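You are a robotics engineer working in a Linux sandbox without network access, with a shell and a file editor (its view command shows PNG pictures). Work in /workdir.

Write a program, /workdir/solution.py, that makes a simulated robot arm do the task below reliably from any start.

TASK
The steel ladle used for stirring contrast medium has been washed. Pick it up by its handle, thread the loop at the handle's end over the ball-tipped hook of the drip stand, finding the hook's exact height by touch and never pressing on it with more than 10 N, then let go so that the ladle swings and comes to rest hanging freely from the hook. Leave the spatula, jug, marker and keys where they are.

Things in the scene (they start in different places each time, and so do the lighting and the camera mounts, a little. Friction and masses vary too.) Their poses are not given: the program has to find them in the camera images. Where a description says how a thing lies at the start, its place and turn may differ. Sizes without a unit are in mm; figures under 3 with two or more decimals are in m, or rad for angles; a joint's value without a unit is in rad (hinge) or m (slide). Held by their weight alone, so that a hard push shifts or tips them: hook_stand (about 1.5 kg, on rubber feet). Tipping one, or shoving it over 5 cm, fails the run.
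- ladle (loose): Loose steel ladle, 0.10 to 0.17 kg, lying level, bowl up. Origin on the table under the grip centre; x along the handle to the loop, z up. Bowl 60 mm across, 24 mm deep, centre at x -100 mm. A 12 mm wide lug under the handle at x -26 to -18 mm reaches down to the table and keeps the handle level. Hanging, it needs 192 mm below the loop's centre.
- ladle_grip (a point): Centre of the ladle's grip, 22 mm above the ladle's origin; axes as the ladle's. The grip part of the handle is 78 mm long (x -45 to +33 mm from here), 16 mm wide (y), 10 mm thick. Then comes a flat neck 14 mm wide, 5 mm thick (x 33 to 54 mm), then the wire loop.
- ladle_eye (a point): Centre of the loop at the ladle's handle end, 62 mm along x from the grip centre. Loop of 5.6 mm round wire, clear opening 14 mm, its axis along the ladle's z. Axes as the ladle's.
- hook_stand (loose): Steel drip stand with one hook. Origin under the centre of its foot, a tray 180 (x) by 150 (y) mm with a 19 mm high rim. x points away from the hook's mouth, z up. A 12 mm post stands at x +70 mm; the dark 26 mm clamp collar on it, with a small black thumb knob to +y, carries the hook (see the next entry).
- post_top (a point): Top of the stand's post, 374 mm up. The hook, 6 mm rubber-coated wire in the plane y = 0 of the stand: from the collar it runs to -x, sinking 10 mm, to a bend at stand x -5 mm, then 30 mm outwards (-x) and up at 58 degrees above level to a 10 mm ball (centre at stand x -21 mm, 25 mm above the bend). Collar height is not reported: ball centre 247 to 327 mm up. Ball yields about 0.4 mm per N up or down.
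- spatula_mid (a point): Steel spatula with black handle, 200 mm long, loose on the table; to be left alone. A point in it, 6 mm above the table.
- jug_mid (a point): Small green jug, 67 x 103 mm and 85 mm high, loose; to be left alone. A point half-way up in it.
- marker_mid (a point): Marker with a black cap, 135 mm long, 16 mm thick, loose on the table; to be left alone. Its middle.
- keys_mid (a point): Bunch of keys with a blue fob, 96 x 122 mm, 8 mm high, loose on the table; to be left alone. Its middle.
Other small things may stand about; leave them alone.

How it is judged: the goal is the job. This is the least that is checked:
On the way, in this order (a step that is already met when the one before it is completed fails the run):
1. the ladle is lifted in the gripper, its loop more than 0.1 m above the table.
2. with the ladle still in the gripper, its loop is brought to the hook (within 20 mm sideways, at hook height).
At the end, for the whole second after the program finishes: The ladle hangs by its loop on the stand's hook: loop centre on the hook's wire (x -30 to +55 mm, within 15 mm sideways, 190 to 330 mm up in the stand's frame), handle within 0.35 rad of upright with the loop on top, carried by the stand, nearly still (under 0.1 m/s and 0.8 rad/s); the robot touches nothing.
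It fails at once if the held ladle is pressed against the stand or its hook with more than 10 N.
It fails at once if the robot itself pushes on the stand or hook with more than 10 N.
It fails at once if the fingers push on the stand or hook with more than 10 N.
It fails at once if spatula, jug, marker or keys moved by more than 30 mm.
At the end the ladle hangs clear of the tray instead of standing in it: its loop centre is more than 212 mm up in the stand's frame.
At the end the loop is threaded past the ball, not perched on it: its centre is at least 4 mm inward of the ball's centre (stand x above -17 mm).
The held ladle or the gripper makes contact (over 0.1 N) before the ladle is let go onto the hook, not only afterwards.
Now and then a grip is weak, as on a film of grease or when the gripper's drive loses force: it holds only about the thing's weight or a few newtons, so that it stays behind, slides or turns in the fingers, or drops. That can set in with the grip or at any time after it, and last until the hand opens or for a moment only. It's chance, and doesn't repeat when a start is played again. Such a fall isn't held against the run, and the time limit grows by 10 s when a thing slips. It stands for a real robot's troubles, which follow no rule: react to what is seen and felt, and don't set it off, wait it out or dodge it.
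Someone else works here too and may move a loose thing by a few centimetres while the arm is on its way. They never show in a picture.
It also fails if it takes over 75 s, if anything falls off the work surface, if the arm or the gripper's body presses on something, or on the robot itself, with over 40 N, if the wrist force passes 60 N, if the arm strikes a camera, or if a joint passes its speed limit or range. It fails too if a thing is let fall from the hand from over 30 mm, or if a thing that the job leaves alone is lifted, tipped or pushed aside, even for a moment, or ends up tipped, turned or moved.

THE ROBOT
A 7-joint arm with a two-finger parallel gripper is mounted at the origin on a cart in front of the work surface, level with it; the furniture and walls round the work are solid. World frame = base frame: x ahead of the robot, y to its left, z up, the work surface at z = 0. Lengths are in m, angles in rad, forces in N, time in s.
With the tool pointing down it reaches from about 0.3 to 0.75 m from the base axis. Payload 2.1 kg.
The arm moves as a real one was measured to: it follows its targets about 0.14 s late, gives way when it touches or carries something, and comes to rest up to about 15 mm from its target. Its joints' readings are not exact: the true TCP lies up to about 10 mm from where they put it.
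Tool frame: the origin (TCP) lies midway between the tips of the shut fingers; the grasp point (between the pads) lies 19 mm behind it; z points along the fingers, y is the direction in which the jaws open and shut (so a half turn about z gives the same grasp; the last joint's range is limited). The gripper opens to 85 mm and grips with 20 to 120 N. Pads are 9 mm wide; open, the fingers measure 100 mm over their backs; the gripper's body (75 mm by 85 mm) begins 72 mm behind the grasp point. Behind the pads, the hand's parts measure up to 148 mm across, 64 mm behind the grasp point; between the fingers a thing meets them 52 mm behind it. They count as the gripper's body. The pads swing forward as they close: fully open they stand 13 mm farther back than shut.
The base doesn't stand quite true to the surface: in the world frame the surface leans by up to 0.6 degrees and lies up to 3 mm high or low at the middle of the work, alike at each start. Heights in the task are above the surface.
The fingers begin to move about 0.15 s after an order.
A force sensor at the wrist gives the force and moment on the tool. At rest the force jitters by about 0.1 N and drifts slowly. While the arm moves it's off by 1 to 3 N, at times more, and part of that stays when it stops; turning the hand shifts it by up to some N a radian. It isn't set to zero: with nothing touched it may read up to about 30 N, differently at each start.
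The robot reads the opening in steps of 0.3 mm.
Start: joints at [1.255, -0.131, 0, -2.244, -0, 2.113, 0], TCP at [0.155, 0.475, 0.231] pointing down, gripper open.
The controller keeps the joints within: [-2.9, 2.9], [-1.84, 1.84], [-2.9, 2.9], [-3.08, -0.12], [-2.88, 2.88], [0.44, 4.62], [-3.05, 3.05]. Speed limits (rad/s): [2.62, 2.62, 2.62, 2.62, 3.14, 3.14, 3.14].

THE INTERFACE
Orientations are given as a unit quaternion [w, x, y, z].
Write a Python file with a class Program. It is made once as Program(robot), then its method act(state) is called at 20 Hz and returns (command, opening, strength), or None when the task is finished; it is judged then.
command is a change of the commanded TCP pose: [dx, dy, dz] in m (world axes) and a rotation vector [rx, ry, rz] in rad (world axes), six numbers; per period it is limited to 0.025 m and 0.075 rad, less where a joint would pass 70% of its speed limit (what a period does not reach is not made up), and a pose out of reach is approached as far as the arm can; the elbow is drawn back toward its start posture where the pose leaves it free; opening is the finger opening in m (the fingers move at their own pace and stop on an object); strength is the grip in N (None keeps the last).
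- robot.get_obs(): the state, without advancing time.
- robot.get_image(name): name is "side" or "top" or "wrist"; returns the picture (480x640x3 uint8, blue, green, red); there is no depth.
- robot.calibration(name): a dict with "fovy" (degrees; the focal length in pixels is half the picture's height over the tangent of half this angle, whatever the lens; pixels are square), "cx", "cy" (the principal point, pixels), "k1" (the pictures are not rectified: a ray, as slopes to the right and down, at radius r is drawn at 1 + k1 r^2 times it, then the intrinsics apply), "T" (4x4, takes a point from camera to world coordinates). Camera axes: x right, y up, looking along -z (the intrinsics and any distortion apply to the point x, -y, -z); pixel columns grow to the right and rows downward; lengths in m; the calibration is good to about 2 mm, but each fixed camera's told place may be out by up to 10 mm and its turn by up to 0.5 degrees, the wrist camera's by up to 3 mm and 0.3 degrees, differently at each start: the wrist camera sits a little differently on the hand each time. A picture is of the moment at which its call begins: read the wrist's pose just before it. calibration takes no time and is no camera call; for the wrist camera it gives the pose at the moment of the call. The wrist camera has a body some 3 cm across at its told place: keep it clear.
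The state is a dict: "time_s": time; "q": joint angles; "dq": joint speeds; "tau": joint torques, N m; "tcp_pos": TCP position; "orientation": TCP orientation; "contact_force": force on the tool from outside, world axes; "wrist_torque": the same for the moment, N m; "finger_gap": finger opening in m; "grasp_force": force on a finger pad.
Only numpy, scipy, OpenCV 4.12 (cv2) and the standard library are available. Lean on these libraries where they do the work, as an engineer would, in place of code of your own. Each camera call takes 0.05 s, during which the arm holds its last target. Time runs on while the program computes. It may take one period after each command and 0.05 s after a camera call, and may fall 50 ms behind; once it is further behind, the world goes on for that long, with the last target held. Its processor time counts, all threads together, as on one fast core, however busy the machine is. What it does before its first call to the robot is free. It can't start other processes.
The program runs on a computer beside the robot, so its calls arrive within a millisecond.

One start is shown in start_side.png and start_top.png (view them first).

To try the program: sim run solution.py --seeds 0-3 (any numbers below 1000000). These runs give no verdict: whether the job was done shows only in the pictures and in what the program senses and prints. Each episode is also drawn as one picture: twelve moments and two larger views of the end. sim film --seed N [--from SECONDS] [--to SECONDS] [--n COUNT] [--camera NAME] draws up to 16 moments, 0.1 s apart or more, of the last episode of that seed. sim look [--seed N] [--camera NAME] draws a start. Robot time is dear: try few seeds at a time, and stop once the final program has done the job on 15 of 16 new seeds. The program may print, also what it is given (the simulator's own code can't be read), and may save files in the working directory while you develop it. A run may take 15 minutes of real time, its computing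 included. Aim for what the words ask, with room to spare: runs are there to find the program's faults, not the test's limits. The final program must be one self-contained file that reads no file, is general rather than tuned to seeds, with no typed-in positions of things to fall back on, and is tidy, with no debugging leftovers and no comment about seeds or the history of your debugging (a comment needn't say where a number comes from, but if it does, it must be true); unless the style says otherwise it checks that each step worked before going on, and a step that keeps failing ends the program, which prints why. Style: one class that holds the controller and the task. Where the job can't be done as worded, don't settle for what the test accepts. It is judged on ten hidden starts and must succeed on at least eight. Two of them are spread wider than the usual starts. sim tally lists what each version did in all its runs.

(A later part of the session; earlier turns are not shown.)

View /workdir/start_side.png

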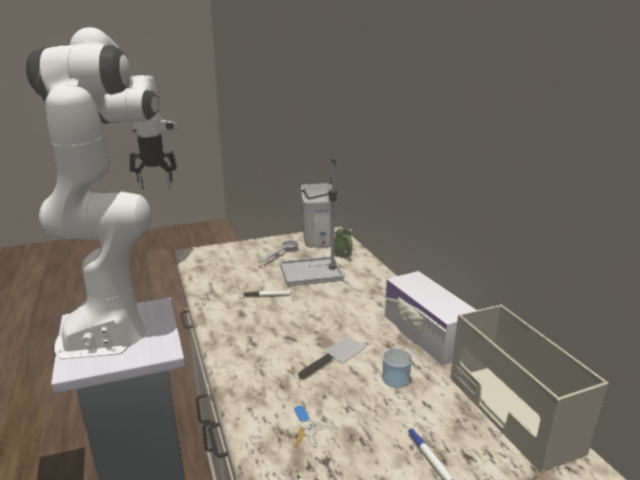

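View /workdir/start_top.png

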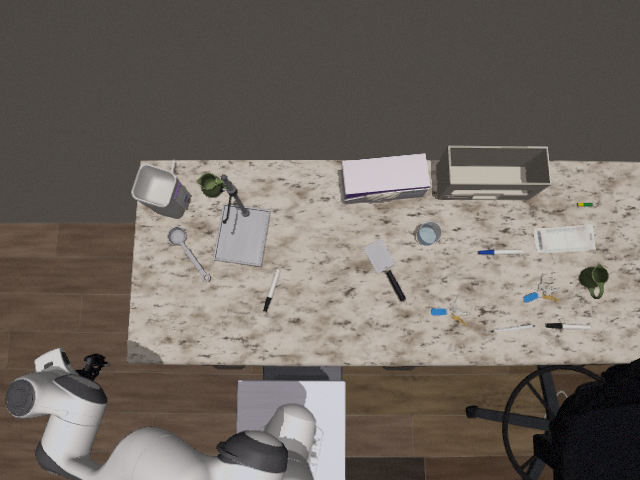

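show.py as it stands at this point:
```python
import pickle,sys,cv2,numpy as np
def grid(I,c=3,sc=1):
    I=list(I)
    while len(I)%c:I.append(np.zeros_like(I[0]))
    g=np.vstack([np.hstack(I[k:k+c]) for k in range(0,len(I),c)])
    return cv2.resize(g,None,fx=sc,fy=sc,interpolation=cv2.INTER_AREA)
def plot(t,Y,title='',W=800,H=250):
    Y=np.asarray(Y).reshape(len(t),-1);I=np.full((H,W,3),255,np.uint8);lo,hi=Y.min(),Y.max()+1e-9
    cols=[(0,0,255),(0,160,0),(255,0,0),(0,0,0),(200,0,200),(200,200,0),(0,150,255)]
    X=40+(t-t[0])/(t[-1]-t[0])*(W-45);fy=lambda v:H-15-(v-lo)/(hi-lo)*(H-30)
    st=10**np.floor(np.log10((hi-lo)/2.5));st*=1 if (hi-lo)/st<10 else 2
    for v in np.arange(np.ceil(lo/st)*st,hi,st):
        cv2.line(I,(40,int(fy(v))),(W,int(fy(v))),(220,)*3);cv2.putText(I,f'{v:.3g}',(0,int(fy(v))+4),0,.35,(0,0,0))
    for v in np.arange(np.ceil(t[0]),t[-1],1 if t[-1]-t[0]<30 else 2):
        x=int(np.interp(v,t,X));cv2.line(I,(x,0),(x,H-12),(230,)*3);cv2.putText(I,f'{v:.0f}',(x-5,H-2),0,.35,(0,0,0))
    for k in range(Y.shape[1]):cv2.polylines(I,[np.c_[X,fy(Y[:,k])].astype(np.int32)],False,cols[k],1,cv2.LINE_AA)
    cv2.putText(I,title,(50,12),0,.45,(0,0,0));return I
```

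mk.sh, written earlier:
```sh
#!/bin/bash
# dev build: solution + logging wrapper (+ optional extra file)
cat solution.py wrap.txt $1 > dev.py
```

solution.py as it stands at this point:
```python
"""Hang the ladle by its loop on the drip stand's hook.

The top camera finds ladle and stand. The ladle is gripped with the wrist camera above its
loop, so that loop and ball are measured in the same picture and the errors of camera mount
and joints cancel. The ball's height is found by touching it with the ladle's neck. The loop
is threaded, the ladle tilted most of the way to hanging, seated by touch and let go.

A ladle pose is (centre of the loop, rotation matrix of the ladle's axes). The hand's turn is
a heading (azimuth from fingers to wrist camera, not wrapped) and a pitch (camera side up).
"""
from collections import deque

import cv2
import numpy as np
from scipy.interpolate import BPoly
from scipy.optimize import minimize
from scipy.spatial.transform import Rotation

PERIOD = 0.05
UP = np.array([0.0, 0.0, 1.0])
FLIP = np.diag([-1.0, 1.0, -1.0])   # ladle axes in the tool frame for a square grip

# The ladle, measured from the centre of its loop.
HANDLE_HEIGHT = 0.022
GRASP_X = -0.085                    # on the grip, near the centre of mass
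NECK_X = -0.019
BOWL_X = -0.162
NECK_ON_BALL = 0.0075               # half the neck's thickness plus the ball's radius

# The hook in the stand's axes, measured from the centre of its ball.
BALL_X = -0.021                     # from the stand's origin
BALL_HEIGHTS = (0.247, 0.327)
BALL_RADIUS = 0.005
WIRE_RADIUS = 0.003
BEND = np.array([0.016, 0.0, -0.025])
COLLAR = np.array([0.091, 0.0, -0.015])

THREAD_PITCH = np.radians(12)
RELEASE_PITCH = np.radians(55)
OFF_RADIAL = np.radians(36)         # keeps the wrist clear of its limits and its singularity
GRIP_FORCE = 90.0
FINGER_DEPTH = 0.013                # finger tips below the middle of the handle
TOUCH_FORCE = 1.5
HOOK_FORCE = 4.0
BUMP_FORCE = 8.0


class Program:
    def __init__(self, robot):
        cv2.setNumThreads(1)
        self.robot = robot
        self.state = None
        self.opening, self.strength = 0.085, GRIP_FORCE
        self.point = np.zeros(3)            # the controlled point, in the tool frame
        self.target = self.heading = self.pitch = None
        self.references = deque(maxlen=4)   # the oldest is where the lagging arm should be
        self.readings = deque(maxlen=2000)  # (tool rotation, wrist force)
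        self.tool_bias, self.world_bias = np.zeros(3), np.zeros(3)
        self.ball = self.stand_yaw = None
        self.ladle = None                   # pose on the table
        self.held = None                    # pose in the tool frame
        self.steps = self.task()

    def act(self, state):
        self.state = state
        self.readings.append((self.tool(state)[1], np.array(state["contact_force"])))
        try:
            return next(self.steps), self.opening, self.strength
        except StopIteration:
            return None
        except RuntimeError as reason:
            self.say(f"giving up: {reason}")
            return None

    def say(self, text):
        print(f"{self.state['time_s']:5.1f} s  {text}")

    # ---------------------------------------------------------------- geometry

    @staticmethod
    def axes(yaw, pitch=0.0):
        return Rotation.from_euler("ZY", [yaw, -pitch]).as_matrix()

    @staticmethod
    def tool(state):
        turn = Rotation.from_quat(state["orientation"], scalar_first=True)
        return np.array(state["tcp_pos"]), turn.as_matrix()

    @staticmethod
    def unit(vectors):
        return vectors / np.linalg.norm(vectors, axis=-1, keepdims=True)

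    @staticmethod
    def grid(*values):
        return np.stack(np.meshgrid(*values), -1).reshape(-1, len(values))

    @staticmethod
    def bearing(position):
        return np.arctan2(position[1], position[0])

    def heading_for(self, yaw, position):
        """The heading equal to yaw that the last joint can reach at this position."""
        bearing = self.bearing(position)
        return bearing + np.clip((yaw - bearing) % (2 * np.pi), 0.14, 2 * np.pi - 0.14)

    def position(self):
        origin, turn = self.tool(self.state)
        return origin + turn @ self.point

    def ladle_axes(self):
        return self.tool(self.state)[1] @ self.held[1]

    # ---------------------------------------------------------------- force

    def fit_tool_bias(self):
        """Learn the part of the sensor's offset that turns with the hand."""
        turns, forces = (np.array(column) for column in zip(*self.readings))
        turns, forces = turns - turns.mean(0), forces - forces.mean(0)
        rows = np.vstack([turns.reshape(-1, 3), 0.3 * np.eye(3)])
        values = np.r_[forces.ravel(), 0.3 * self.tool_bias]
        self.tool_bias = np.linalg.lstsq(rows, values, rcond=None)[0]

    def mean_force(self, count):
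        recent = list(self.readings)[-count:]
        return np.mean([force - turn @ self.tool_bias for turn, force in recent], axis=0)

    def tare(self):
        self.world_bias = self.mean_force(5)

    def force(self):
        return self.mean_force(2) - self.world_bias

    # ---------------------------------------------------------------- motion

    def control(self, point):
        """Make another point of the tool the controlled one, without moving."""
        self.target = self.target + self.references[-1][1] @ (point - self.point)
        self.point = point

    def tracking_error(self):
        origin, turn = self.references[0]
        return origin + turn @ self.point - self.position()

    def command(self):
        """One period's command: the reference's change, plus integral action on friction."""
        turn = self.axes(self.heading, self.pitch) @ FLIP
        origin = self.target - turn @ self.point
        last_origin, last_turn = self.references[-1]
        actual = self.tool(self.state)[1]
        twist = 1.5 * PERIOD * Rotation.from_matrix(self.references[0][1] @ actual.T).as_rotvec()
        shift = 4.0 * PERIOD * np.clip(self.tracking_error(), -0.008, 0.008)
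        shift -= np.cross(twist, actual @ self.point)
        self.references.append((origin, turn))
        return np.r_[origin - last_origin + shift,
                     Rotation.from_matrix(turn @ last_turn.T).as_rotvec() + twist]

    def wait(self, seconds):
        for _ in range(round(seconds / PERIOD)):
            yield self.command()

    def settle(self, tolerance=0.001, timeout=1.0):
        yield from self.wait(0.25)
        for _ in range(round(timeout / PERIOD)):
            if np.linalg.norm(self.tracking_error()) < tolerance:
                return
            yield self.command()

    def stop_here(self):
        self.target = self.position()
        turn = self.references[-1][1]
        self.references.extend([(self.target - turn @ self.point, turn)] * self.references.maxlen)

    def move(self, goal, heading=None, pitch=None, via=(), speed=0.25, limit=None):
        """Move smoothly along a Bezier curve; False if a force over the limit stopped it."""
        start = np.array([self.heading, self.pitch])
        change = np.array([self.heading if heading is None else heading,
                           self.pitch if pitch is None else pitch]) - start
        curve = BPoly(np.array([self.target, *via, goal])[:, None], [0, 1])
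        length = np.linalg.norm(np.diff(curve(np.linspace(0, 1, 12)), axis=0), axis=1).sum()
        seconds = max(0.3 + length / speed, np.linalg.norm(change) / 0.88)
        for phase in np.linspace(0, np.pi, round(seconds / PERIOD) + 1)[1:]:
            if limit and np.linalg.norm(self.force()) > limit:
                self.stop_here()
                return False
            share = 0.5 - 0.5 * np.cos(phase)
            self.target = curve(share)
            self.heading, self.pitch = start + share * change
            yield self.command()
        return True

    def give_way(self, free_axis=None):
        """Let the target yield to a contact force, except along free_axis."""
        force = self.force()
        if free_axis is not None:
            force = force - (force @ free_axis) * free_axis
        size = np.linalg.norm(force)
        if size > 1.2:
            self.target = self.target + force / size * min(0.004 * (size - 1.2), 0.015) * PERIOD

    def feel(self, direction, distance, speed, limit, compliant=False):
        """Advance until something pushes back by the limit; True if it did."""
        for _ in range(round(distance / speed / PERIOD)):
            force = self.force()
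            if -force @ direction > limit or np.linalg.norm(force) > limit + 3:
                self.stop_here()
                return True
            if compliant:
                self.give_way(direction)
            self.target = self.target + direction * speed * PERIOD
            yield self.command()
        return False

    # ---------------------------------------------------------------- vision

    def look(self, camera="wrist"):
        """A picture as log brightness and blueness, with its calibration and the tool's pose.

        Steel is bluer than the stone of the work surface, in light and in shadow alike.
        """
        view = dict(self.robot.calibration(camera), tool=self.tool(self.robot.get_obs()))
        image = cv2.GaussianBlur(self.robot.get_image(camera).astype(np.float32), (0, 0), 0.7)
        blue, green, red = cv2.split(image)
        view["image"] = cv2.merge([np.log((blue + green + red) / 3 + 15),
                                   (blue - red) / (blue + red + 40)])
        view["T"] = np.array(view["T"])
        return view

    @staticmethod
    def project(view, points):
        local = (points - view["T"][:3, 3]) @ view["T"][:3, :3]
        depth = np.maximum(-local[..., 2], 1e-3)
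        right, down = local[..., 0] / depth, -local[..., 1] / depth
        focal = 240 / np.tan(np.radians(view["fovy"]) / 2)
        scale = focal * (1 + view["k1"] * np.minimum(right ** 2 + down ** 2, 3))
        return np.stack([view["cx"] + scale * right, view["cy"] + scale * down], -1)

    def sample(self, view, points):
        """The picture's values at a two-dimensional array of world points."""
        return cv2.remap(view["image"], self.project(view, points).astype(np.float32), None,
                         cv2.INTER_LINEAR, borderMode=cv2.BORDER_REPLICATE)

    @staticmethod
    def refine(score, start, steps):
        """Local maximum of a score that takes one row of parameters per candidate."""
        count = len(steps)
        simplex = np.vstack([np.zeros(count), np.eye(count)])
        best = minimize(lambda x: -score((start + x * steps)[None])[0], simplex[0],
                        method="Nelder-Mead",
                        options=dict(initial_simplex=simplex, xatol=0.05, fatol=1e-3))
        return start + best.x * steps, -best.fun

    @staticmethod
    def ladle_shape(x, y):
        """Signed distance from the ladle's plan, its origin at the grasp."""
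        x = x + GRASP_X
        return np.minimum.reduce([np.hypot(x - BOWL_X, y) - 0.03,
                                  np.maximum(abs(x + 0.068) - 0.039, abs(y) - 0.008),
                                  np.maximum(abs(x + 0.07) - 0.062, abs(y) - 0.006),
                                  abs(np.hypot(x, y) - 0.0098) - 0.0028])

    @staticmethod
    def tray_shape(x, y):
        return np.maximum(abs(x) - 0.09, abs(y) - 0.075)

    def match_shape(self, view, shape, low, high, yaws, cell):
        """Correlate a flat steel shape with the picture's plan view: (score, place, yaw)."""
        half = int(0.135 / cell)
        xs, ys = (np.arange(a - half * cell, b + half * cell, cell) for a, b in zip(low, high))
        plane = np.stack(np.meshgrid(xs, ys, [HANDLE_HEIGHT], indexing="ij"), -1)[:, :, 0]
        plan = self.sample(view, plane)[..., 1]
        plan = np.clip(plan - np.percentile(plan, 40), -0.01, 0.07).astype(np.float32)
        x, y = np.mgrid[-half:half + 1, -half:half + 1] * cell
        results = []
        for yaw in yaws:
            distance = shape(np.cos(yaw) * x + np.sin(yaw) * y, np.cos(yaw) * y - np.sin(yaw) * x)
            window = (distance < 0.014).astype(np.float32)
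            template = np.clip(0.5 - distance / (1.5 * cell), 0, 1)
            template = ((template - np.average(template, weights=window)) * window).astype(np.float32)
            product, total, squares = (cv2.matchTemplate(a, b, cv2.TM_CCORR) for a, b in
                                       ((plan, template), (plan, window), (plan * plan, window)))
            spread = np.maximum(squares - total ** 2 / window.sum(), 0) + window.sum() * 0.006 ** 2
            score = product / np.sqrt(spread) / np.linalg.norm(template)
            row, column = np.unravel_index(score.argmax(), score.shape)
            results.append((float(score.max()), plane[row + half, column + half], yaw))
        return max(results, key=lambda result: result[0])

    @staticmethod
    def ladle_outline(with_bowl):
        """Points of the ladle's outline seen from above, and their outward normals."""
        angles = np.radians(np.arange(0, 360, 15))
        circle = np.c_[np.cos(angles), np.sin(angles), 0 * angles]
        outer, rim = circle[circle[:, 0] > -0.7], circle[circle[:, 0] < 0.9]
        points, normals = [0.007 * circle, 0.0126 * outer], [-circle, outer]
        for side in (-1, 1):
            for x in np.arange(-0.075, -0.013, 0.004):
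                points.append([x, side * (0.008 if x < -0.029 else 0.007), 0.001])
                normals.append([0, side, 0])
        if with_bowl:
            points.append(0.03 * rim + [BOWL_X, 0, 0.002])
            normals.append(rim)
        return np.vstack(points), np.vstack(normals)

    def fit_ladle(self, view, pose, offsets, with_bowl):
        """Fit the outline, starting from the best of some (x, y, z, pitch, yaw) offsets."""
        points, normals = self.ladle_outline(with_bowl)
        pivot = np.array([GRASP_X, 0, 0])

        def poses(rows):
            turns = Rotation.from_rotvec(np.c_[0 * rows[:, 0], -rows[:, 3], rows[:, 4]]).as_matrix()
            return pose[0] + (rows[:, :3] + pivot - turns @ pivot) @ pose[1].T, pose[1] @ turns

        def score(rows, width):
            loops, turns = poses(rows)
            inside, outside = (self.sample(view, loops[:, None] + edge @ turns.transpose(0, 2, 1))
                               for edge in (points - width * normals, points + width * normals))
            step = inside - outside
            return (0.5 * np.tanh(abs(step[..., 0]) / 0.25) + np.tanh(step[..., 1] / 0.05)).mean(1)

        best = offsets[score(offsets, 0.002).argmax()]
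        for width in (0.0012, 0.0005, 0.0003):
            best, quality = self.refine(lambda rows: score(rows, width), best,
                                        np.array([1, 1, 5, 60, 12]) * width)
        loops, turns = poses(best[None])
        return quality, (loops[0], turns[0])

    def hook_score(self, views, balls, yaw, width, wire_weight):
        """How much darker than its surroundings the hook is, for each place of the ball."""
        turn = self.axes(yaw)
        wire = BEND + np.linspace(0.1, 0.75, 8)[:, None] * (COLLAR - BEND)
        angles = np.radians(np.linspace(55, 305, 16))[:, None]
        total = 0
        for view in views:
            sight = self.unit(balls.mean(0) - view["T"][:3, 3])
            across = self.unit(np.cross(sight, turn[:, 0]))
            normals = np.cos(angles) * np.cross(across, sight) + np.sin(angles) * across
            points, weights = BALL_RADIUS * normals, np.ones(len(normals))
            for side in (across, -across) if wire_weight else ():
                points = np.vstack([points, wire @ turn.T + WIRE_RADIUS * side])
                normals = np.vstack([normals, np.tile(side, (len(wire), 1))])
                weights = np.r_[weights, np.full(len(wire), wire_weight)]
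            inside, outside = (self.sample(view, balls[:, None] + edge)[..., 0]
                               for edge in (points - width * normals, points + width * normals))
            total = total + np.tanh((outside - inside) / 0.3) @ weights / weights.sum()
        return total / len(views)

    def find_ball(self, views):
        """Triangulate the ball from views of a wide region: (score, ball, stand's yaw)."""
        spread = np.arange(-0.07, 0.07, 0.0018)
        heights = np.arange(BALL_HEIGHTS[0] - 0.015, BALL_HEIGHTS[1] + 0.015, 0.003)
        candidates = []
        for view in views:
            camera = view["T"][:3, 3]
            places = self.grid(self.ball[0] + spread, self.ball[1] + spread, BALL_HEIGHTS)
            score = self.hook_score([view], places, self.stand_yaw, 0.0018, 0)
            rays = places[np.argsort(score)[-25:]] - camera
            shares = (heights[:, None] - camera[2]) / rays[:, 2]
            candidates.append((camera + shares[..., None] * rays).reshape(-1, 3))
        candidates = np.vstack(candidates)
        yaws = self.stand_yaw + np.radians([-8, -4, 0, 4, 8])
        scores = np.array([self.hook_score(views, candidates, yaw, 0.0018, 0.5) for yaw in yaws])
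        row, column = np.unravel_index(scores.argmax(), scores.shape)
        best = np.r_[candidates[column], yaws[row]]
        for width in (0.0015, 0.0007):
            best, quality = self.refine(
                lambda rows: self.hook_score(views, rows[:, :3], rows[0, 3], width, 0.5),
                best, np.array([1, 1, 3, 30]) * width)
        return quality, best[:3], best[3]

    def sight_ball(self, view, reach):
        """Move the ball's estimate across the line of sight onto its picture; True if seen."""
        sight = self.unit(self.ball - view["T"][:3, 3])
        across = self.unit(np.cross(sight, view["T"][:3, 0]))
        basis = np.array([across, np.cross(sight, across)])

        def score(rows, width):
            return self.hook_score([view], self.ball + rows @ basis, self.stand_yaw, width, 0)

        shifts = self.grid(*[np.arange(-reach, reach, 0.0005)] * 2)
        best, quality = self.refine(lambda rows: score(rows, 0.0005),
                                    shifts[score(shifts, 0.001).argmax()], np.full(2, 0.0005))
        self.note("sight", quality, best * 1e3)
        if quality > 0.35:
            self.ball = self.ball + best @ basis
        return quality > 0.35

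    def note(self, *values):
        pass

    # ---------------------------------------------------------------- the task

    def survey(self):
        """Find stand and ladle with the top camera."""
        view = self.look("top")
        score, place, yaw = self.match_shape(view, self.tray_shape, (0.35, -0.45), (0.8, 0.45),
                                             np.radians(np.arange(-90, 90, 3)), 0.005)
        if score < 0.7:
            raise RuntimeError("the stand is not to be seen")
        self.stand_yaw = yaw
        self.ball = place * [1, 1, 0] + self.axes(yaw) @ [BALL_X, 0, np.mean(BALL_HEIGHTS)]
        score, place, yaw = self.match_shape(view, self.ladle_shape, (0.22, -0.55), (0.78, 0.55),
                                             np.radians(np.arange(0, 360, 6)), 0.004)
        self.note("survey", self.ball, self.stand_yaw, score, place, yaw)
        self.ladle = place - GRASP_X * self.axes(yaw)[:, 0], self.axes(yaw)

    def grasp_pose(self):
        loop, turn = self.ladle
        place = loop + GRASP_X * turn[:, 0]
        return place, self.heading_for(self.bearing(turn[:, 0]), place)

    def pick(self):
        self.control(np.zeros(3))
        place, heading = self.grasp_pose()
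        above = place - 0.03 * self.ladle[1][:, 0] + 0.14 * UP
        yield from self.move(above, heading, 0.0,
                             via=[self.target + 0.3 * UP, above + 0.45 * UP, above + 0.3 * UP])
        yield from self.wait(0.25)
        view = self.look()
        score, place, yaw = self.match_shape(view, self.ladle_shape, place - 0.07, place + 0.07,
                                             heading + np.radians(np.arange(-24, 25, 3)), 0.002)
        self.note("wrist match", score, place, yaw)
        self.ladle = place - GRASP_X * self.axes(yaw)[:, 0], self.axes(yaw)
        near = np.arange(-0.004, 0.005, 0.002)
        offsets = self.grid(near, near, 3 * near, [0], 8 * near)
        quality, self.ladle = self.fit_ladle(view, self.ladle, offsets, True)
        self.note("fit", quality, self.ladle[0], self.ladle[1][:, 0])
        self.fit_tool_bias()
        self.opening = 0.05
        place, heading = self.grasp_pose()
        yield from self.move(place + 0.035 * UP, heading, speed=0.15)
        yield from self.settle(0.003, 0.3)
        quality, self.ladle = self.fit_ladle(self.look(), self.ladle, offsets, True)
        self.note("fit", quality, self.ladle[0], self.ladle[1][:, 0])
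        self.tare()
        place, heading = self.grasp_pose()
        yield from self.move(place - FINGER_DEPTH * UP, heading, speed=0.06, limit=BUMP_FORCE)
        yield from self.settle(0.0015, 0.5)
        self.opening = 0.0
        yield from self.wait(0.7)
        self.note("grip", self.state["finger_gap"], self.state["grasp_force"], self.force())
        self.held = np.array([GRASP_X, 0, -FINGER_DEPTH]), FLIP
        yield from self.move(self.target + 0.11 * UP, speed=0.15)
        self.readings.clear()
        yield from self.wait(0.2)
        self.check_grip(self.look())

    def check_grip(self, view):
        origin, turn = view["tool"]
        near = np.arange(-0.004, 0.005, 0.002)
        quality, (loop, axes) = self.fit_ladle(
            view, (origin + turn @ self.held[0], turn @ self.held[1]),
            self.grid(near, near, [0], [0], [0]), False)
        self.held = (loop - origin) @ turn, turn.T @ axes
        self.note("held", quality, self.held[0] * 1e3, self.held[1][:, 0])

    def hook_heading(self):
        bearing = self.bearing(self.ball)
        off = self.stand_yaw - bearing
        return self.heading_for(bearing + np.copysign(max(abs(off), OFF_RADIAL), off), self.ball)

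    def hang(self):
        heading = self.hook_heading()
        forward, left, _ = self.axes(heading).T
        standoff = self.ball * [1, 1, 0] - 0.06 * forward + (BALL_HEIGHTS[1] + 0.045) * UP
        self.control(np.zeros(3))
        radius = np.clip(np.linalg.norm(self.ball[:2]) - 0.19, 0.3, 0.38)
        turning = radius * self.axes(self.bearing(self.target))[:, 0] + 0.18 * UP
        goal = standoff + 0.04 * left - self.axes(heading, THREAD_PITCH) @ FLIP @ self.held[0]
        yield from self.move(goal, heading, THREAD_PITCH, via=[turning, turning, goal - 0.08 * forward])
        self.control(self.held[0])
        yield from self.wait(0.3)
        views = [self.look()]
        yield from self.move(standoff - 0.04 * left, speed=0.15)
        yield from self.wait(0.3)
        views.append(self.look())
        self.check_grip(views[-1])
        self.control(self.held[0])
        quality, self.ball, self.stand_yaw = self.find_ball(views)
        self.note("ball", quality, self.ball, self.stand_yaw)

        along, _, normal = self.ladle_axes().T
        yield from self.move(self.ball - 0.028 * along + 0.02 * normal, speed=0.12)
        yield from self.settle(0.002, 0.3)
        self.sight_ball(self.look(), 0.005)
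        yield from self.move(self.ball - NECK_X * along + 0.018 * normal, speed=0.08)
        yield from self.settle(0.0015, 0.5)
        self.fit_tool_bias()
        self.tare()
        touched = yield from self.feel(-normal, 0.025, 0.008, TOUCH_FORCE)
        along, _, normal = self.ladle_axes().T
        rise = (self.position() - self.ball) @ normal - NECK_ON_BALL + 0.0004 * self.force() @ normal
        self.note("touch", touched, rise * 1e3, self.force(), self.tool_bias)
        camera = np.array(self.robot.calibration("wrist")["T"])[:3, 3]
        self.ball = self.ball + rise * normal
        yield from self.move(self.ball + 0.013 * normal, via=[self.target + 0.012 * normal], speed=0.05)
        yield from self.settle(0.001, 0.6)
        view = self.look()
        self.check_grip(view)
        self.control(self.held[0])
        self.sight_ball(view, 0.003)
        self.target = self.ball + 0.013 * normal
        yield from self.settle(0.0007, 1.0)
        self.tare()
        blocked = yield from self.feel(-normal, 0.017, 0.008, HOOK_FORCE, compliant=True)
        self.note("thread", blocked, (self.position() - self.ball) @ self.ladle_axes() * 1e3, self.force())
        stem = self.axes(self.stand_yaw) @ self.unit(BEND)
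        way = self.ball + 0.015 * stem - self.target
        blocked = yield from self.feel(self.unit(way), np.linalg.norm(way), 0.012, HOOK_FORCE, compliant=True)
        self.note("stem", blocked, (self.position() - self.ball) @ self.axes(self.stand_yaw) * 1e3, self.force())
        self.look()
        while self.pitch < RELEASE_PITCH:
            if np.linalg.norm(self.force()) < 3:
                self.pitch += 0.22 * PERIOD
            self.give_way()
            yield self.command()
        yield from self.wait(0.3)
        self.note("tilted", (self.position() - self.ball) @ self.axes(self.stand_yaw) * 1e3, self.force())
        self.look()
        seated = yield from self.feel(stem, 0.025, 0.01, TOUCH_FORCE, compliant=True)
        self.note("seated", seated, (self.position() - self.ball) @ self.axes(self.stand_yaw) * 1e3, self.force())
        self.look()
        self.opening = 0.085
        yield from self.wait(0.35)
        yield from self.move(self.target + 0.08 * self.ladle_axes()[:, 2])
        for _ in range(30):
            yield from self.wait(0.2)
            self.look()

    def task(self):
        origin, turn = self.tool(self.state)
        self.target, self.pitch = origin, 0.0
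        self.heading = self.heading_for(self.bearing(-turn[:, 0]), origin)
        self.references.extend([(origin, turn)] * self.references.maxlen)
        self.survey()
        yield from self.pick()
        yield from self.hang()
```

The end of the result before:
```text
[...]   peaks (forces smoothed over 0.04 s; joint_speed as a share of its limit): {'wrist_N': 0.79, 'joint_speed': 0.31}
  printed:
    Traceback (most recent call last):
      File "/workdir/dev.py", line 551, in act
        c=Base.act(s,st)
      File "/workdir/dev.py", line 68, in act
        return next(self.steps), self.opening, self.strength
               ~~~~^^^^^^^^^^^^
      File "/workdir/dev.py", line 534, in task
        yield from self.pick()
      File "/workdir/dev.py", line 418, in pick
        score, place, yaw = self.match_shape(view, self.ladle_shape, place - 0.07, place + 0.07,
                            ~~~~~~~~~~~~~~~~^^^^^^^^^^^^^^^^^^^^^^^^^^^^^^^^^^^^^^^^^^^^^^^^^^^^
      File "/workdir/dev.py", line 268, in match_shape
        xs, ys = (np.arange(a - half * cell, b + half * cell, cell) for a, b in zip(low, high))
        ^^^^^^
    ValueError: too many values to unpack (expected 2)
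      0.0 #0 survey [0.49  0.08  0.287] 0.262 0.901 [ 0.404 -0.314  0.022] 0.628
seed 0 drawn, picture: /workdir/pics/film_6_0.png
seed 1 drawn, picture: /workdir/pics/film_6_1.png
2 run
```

```bash
cd /workdir; sed -i 's/for a, b in zip(low, high))/for a, b in zip(low[:2], high[:2]))/' solution.py; ./mk.sh; sim run dev.py --seeds 0
```

```text
seed 0: ran (42.61 s, 0.36 s of it while the program computed)
  peaks (forces smoothed over 0.04 s; joint_speed as a share of its limit): {'wrist_N': 4.62, 'joint_speed': 0.41}
  printed:
    numpy/_core/fromnumeric.py:3860: RuntimeWarning: Mean of empty slice.
      return _methods._mean(a, axis=axis, dtype=dtype,
    numpy/_core/_methods.py:144: RuntimeWarning: invalid value encountered in scalar divide
      ret = ret.dtype.type(ret / rcount)
      0.0 #0 survey [0.56  0.001 0.287] -0.314 0.904 [0.436 0.178 0.022] 1.257
      4.1 #1 wrist match 0.922 [0.43  0.18  0.022] 1.309
      4.1 #1 fit 0.548 [0.454 0.263 0.035] [0.27  0.961 0.054]
      5.8 #2 fit 0.636 [0.454 0.263 0.033] [0.271 0.962 0.04 ]
      8.4 #2 grip 0.011 91.119 [0.348 0.15  0.925]
      9.6 #3 held 0.854 [-83.085  -0.508 -17.253] [-0.996 -0.005 -0.088]
     16.1 #5 held 0.523 [-83.082  -0.654 -17.862] [-0.995 -0.007 -0.095]
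     16.1 #5 ball 0.82 [0.552 0.011 0.318] -0.286
     17.7 #6 sight 0.972 [-0.39  -0.692]
     20.9 #6 touch True 2.632 [-0.815  0.18   1.342] [ 3.286 -0.453  0.13 ]
     22.5 #7 held 0.443 [-83.045  -0.678 -17.159] [-0.997 -0.005 -0.074]
     22.5 #7 sight 0.991 [-0.242 -0.141]
     25.6 #7 thread False [-0.254 -0.2   -2.102] [ 0.143 -0.185  0.   ]
     26.6 #7 stem False [  5.947  -0.116 -12.474] [-0.069 -0.106 -0.01 ]
     30.4 #8 tilted [  8.068  -3.03  -14.713] [ 0.301 -0.281 -0.16 ]
     32.8 #9 seated True [ 19.884  -0.274 -29.504] [-0.77  -0.439  1.677]
    log 728 q [ 0.203 -0.404  0.245 -2.709 -1.287  2.384 -1.09 ]
seed 0 drawn, picture: /workdir/pics/film_7_0.png
1 run
```

```bash
cd /workdir; cat > rv.py <<'E'
from show import *
log,im=pickle.load(open(f'd/r{sys.argv[1]}.pk','rb'))
idx=[int(a) for a in sys.argv[2].split(',')] if len(sys.argv)>2 else range(1,13)
I=[]
for j in idx:
    if j<len(im):
        a=im[j][2].copy();cv2.putText(a,f"#{j} {im[j][3]['time_s']:.1f}",(5,20),0,.7,(0,0,255),2);I.append(a)
cv2.imwrite('m.png',grid(I,4,.75))
t=np.array([l[0]['time_s'] for l in log])
cv2.imwrite('m2.png',np.vstack([plot(t,np.clip([l[1]*1e3 for l in log],-6,6),'err',1600,300),plot(t,np.clip(np.nan_to_num([l[2] for l in log]),-6,6),'F',1600,300),plot(t,[l[0]['q'] for l in log],'q',1600,250)]))
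E
python3 rv.py 728
```

View /workdir/m.png

View /workdir/m2.png

```bash
cd /workdir; sim film --seed 0 --from 32.8 --to 35.8 --n 16 --camera side
```

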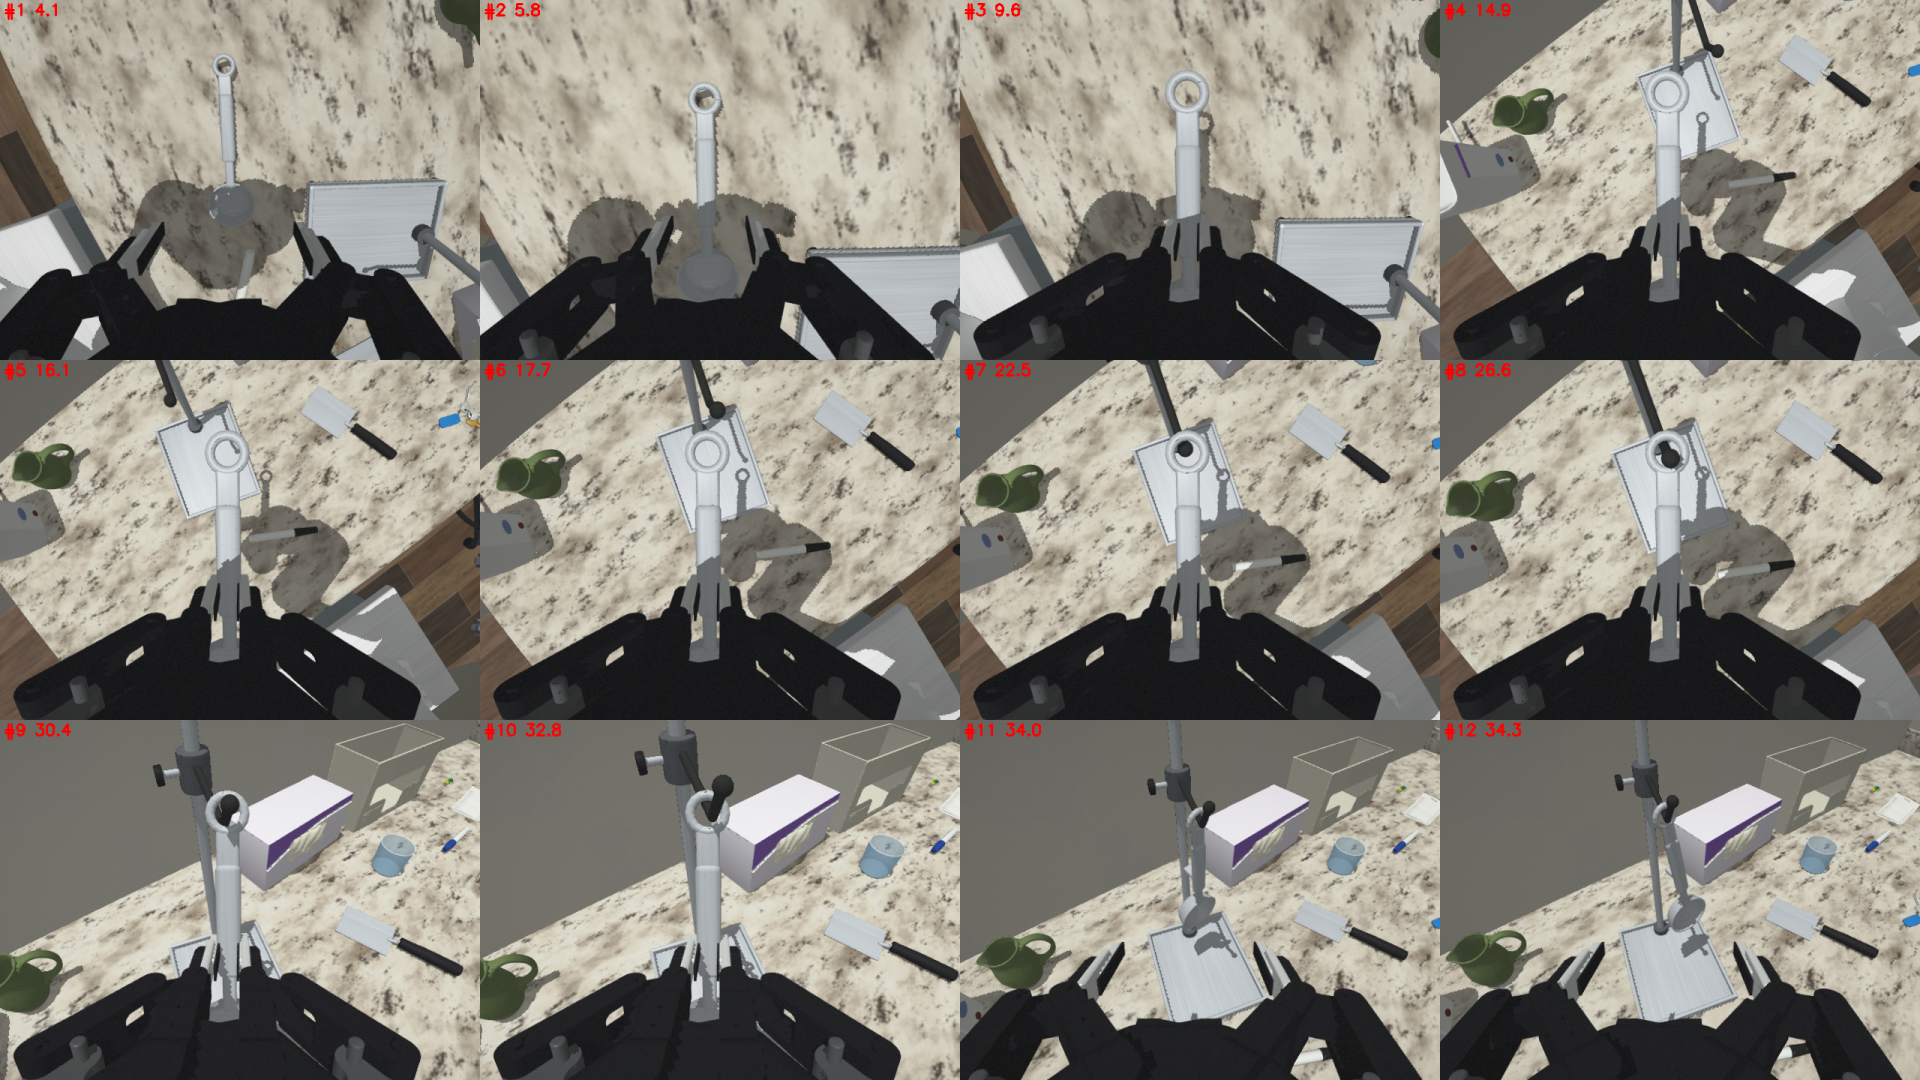

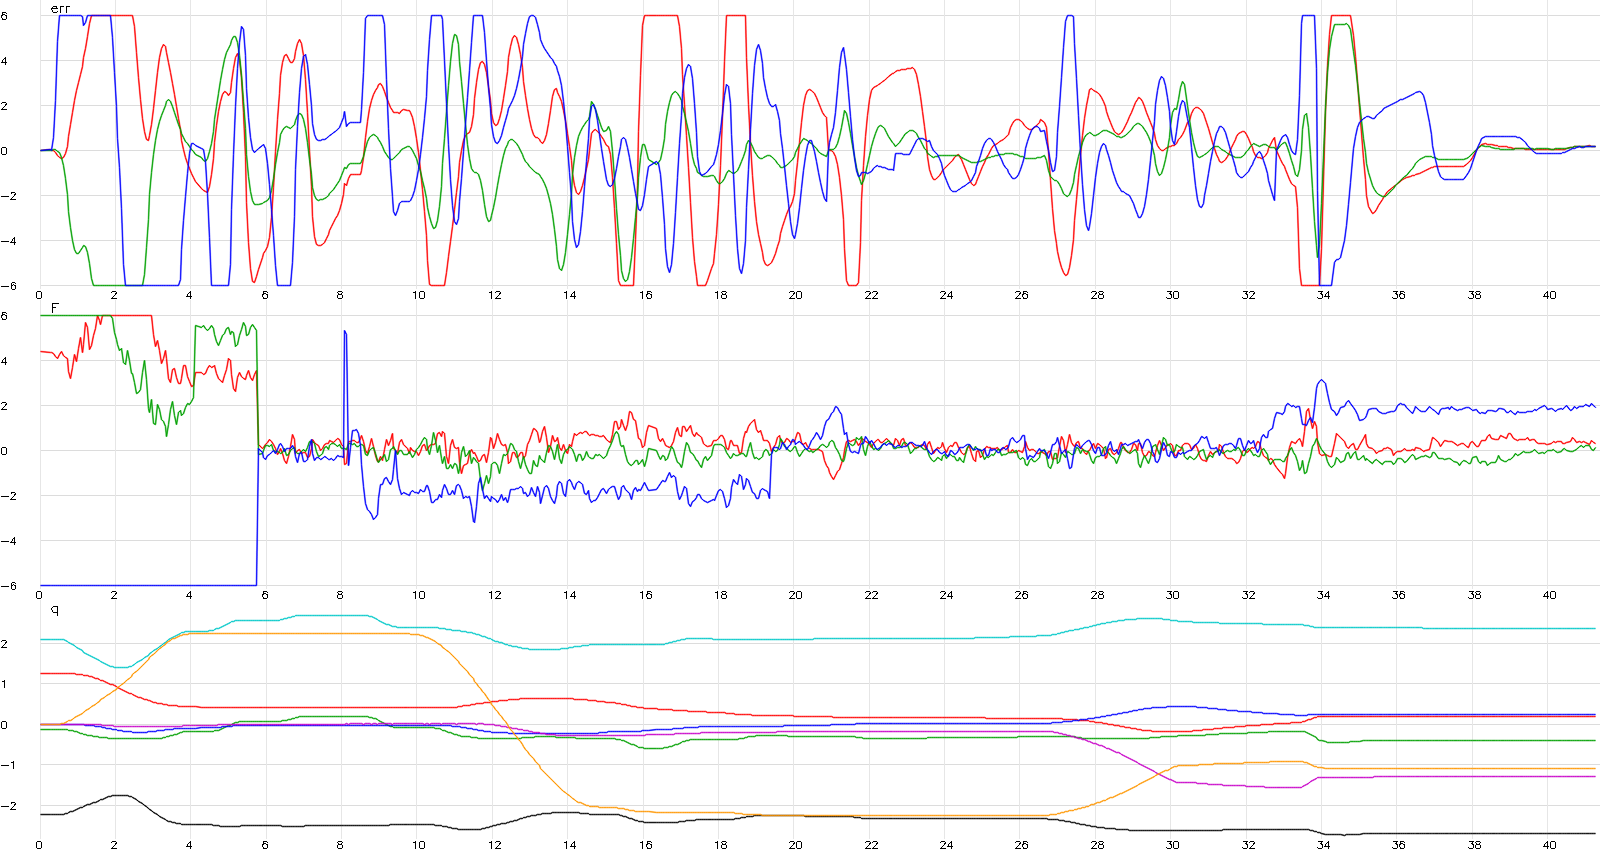

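```text
picture: /workdir/pics/part_0_0.png
```

```bash
cd /workdir; python3 -c "
from show import *
log,im=pickle.load(open('d/r728.pk','rb'))
I=[]
for j in range(11,41):
    a=im[j][2][40:380,230:410].copy();cv2.putText(a,f'{im[j][3][\"time_s\"]:.1f}',(5,20),0,.6,(0,0,255),2);I.append(a)
cv2.imwrite('m.png',grid(I,10))
log,im=pickle.load(open('d/e3.pk','rb'))
P=np.array([l[0]['tcp_pos'] for l in log]);C=np.array([l[1] for l in log])
v=np.diff(P,axis=0);u=np.diff(C,axis=0)
n=14
A=np.stack([u[n-k:len(u)-k].ravel() for k in range(n)],1)
h=np.linalg.solve(A.T@A+1e-6*np.eye(n),A.T@v[n:].ravel());print(h.round(2),h.sum(),(h*np.arange(n)).sum()/h.sum())
"
```

View /workdir/m.png

View /workdir/pics/part_0_0.png

```text
[ 0.08 -0.09  0.1   0.12  0.22  0.24  0.22  0.14  0.06  0.03  0.   -0.08
  0.11 -0.18] 0.9816810769850297 3.874357210438889
```

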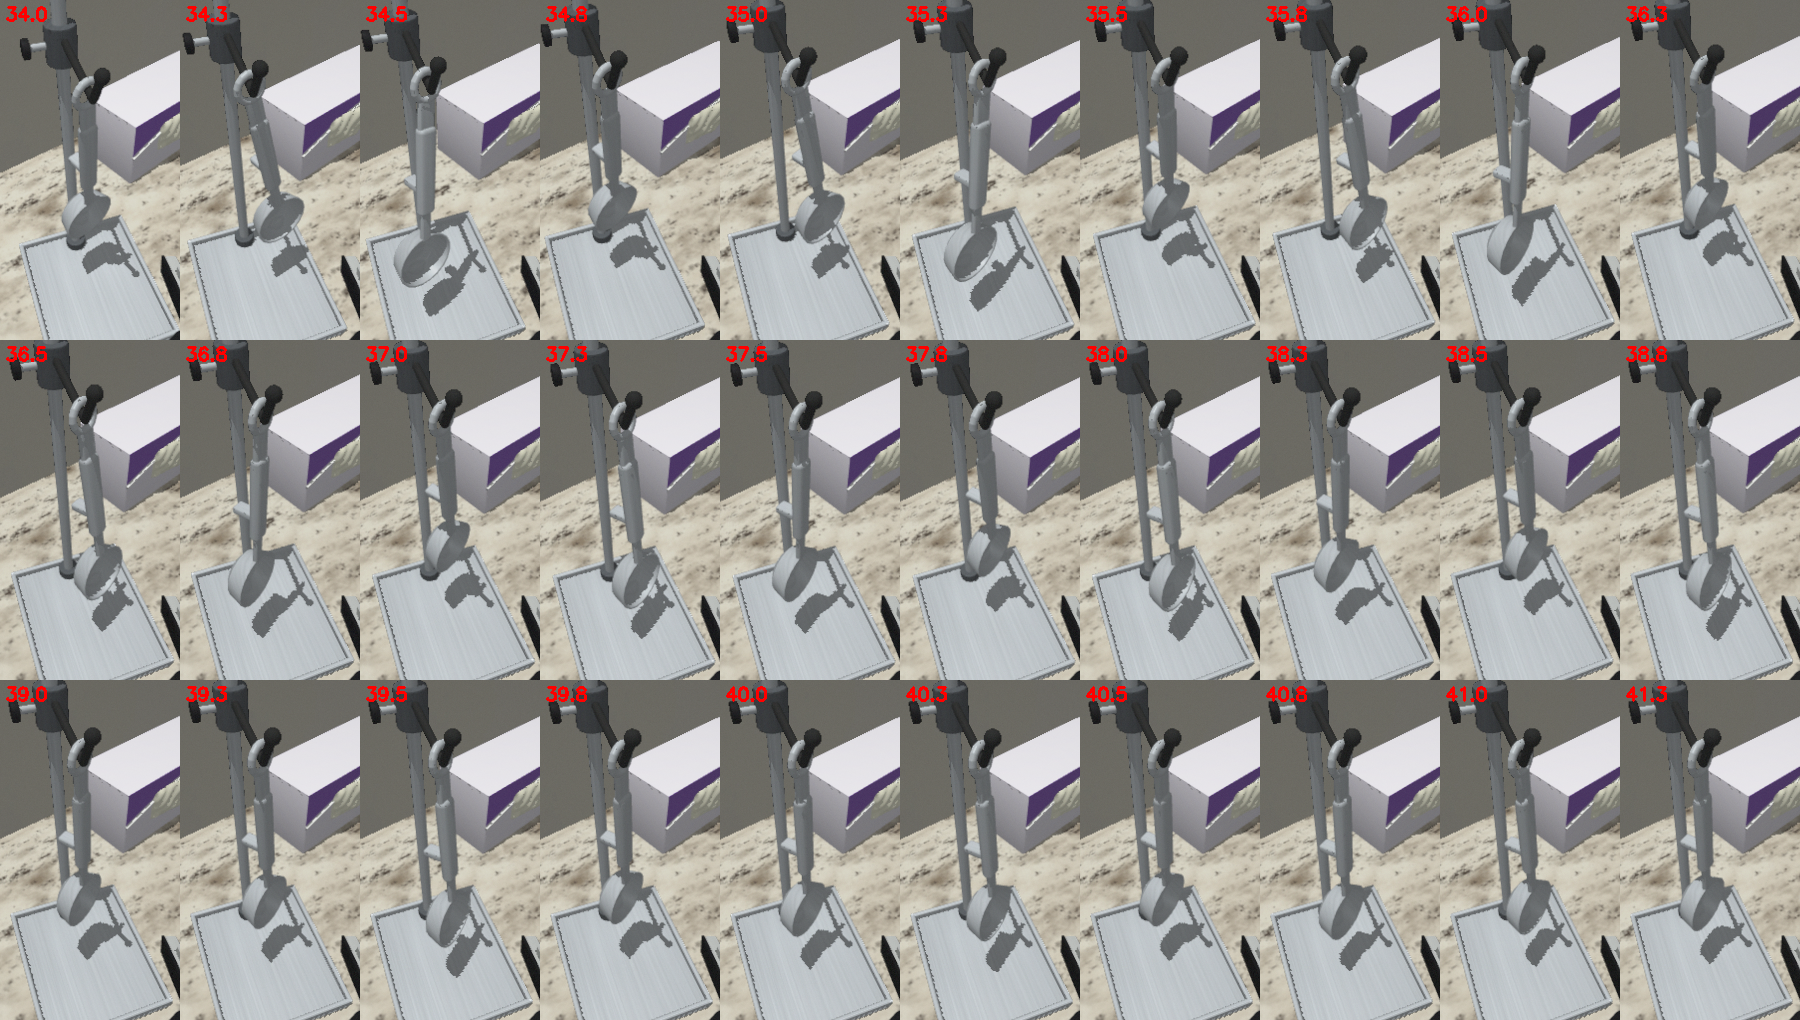

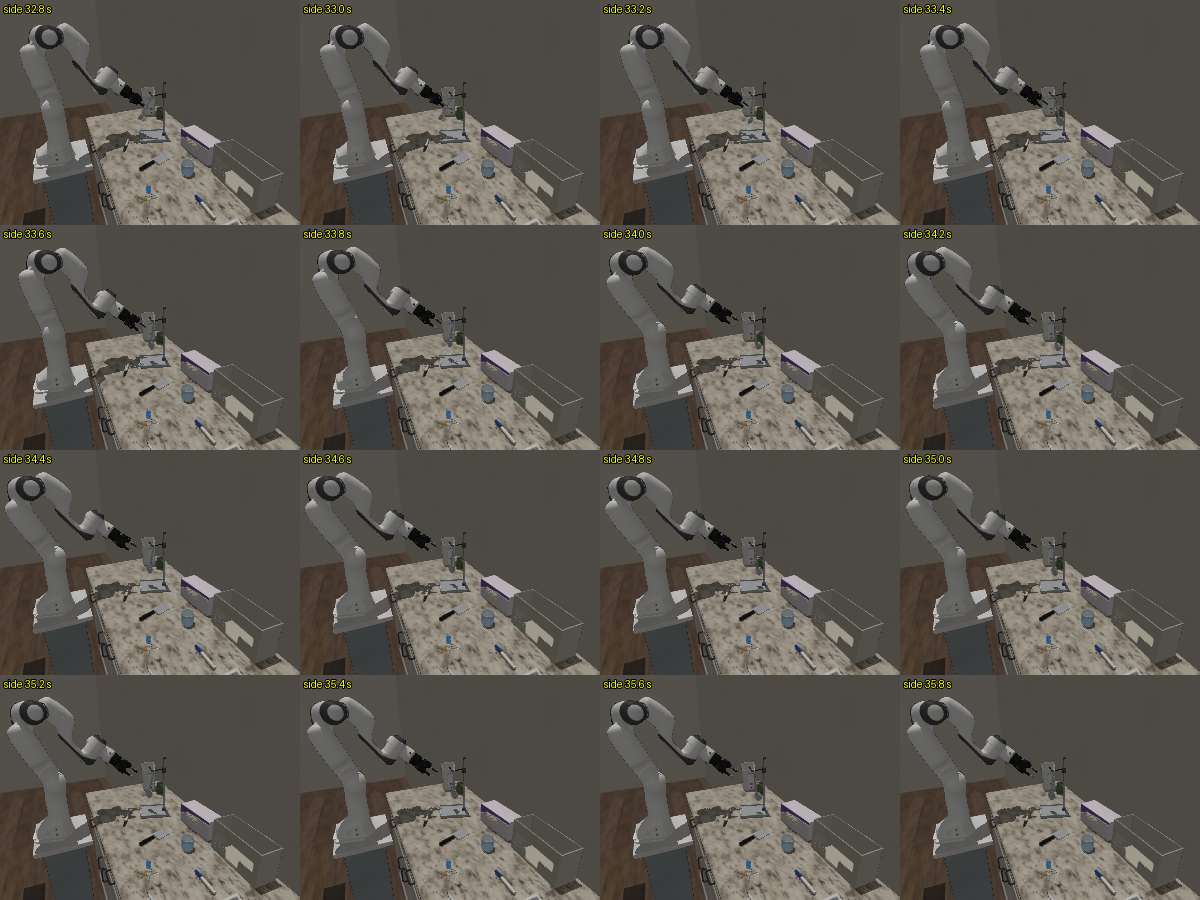

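```bash
cd /workdir; cat > t1.py <<'E'
from show import *
import solution as S
np.set_printoptions(precision=4,suppress=True)
log,im=pickle.load(open('d/r728.pk','rb'))
t=np.array([l[0]['time_s'] for l in log]);F=np.array([l[0]['contact_force'] for l in log]);M=np.array([l[0]['wrist_torque'] for l in log])
a=(t>7.2)&(t<7.9);b=(t>9.4)&(t<10.0)
R=S.Program.tool(log[np.argmax(b)][0])[1]
print((F[b].mean(0)-F[a].mean(0))@R,(M[b].mean(0)-M[a].mean(0))@R,M[b].std(0))
class Fake:
    def calibration(s,n):return s.c
    def get_obs(s):return s.st
    def get_image(s,n):return s.i
def mk(e):
    r=Fake();n,r.c,r.i,r.st=e;P=S.Program(r);P.state=r.st;return P,P.look()
P,v=mk(im[2])
q,pose=P.fit_ladle(v,(np.array([.454,.263,.03]),P.axes(1.296)),np.zeros((1,5)),True)
I=cv2.resize(im[2][2][90:410,220:380],None,fx=3,fy=3,interpolation=cv2.INTER_CUBIC)
for u in P.project(v,pose[0]+P.ladle_outline(True)[0]@pose[1].T):cv2.circle(I,tuple(np.round((u-[220,90])*3+1).astype(int)),1,(0,0,255),-1)
cv2.imwrite('m.png',np.hstack([I,cv2.cvtColor(cv2.resize(np.clip(v['image'][90:410,220:380,1]*1500+150,0,255).astype(np.uint8),None,fx=3,fy=3),cv2.COLOR_GRAY2BGR)]))
E
python3 t1.py
```

View /workdir/m.png

```text
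[0.2754 0.2117 1.363 ] [ 0.0065 -0.01    0.002 ] [0.0139 0.0247 0.0041]
```

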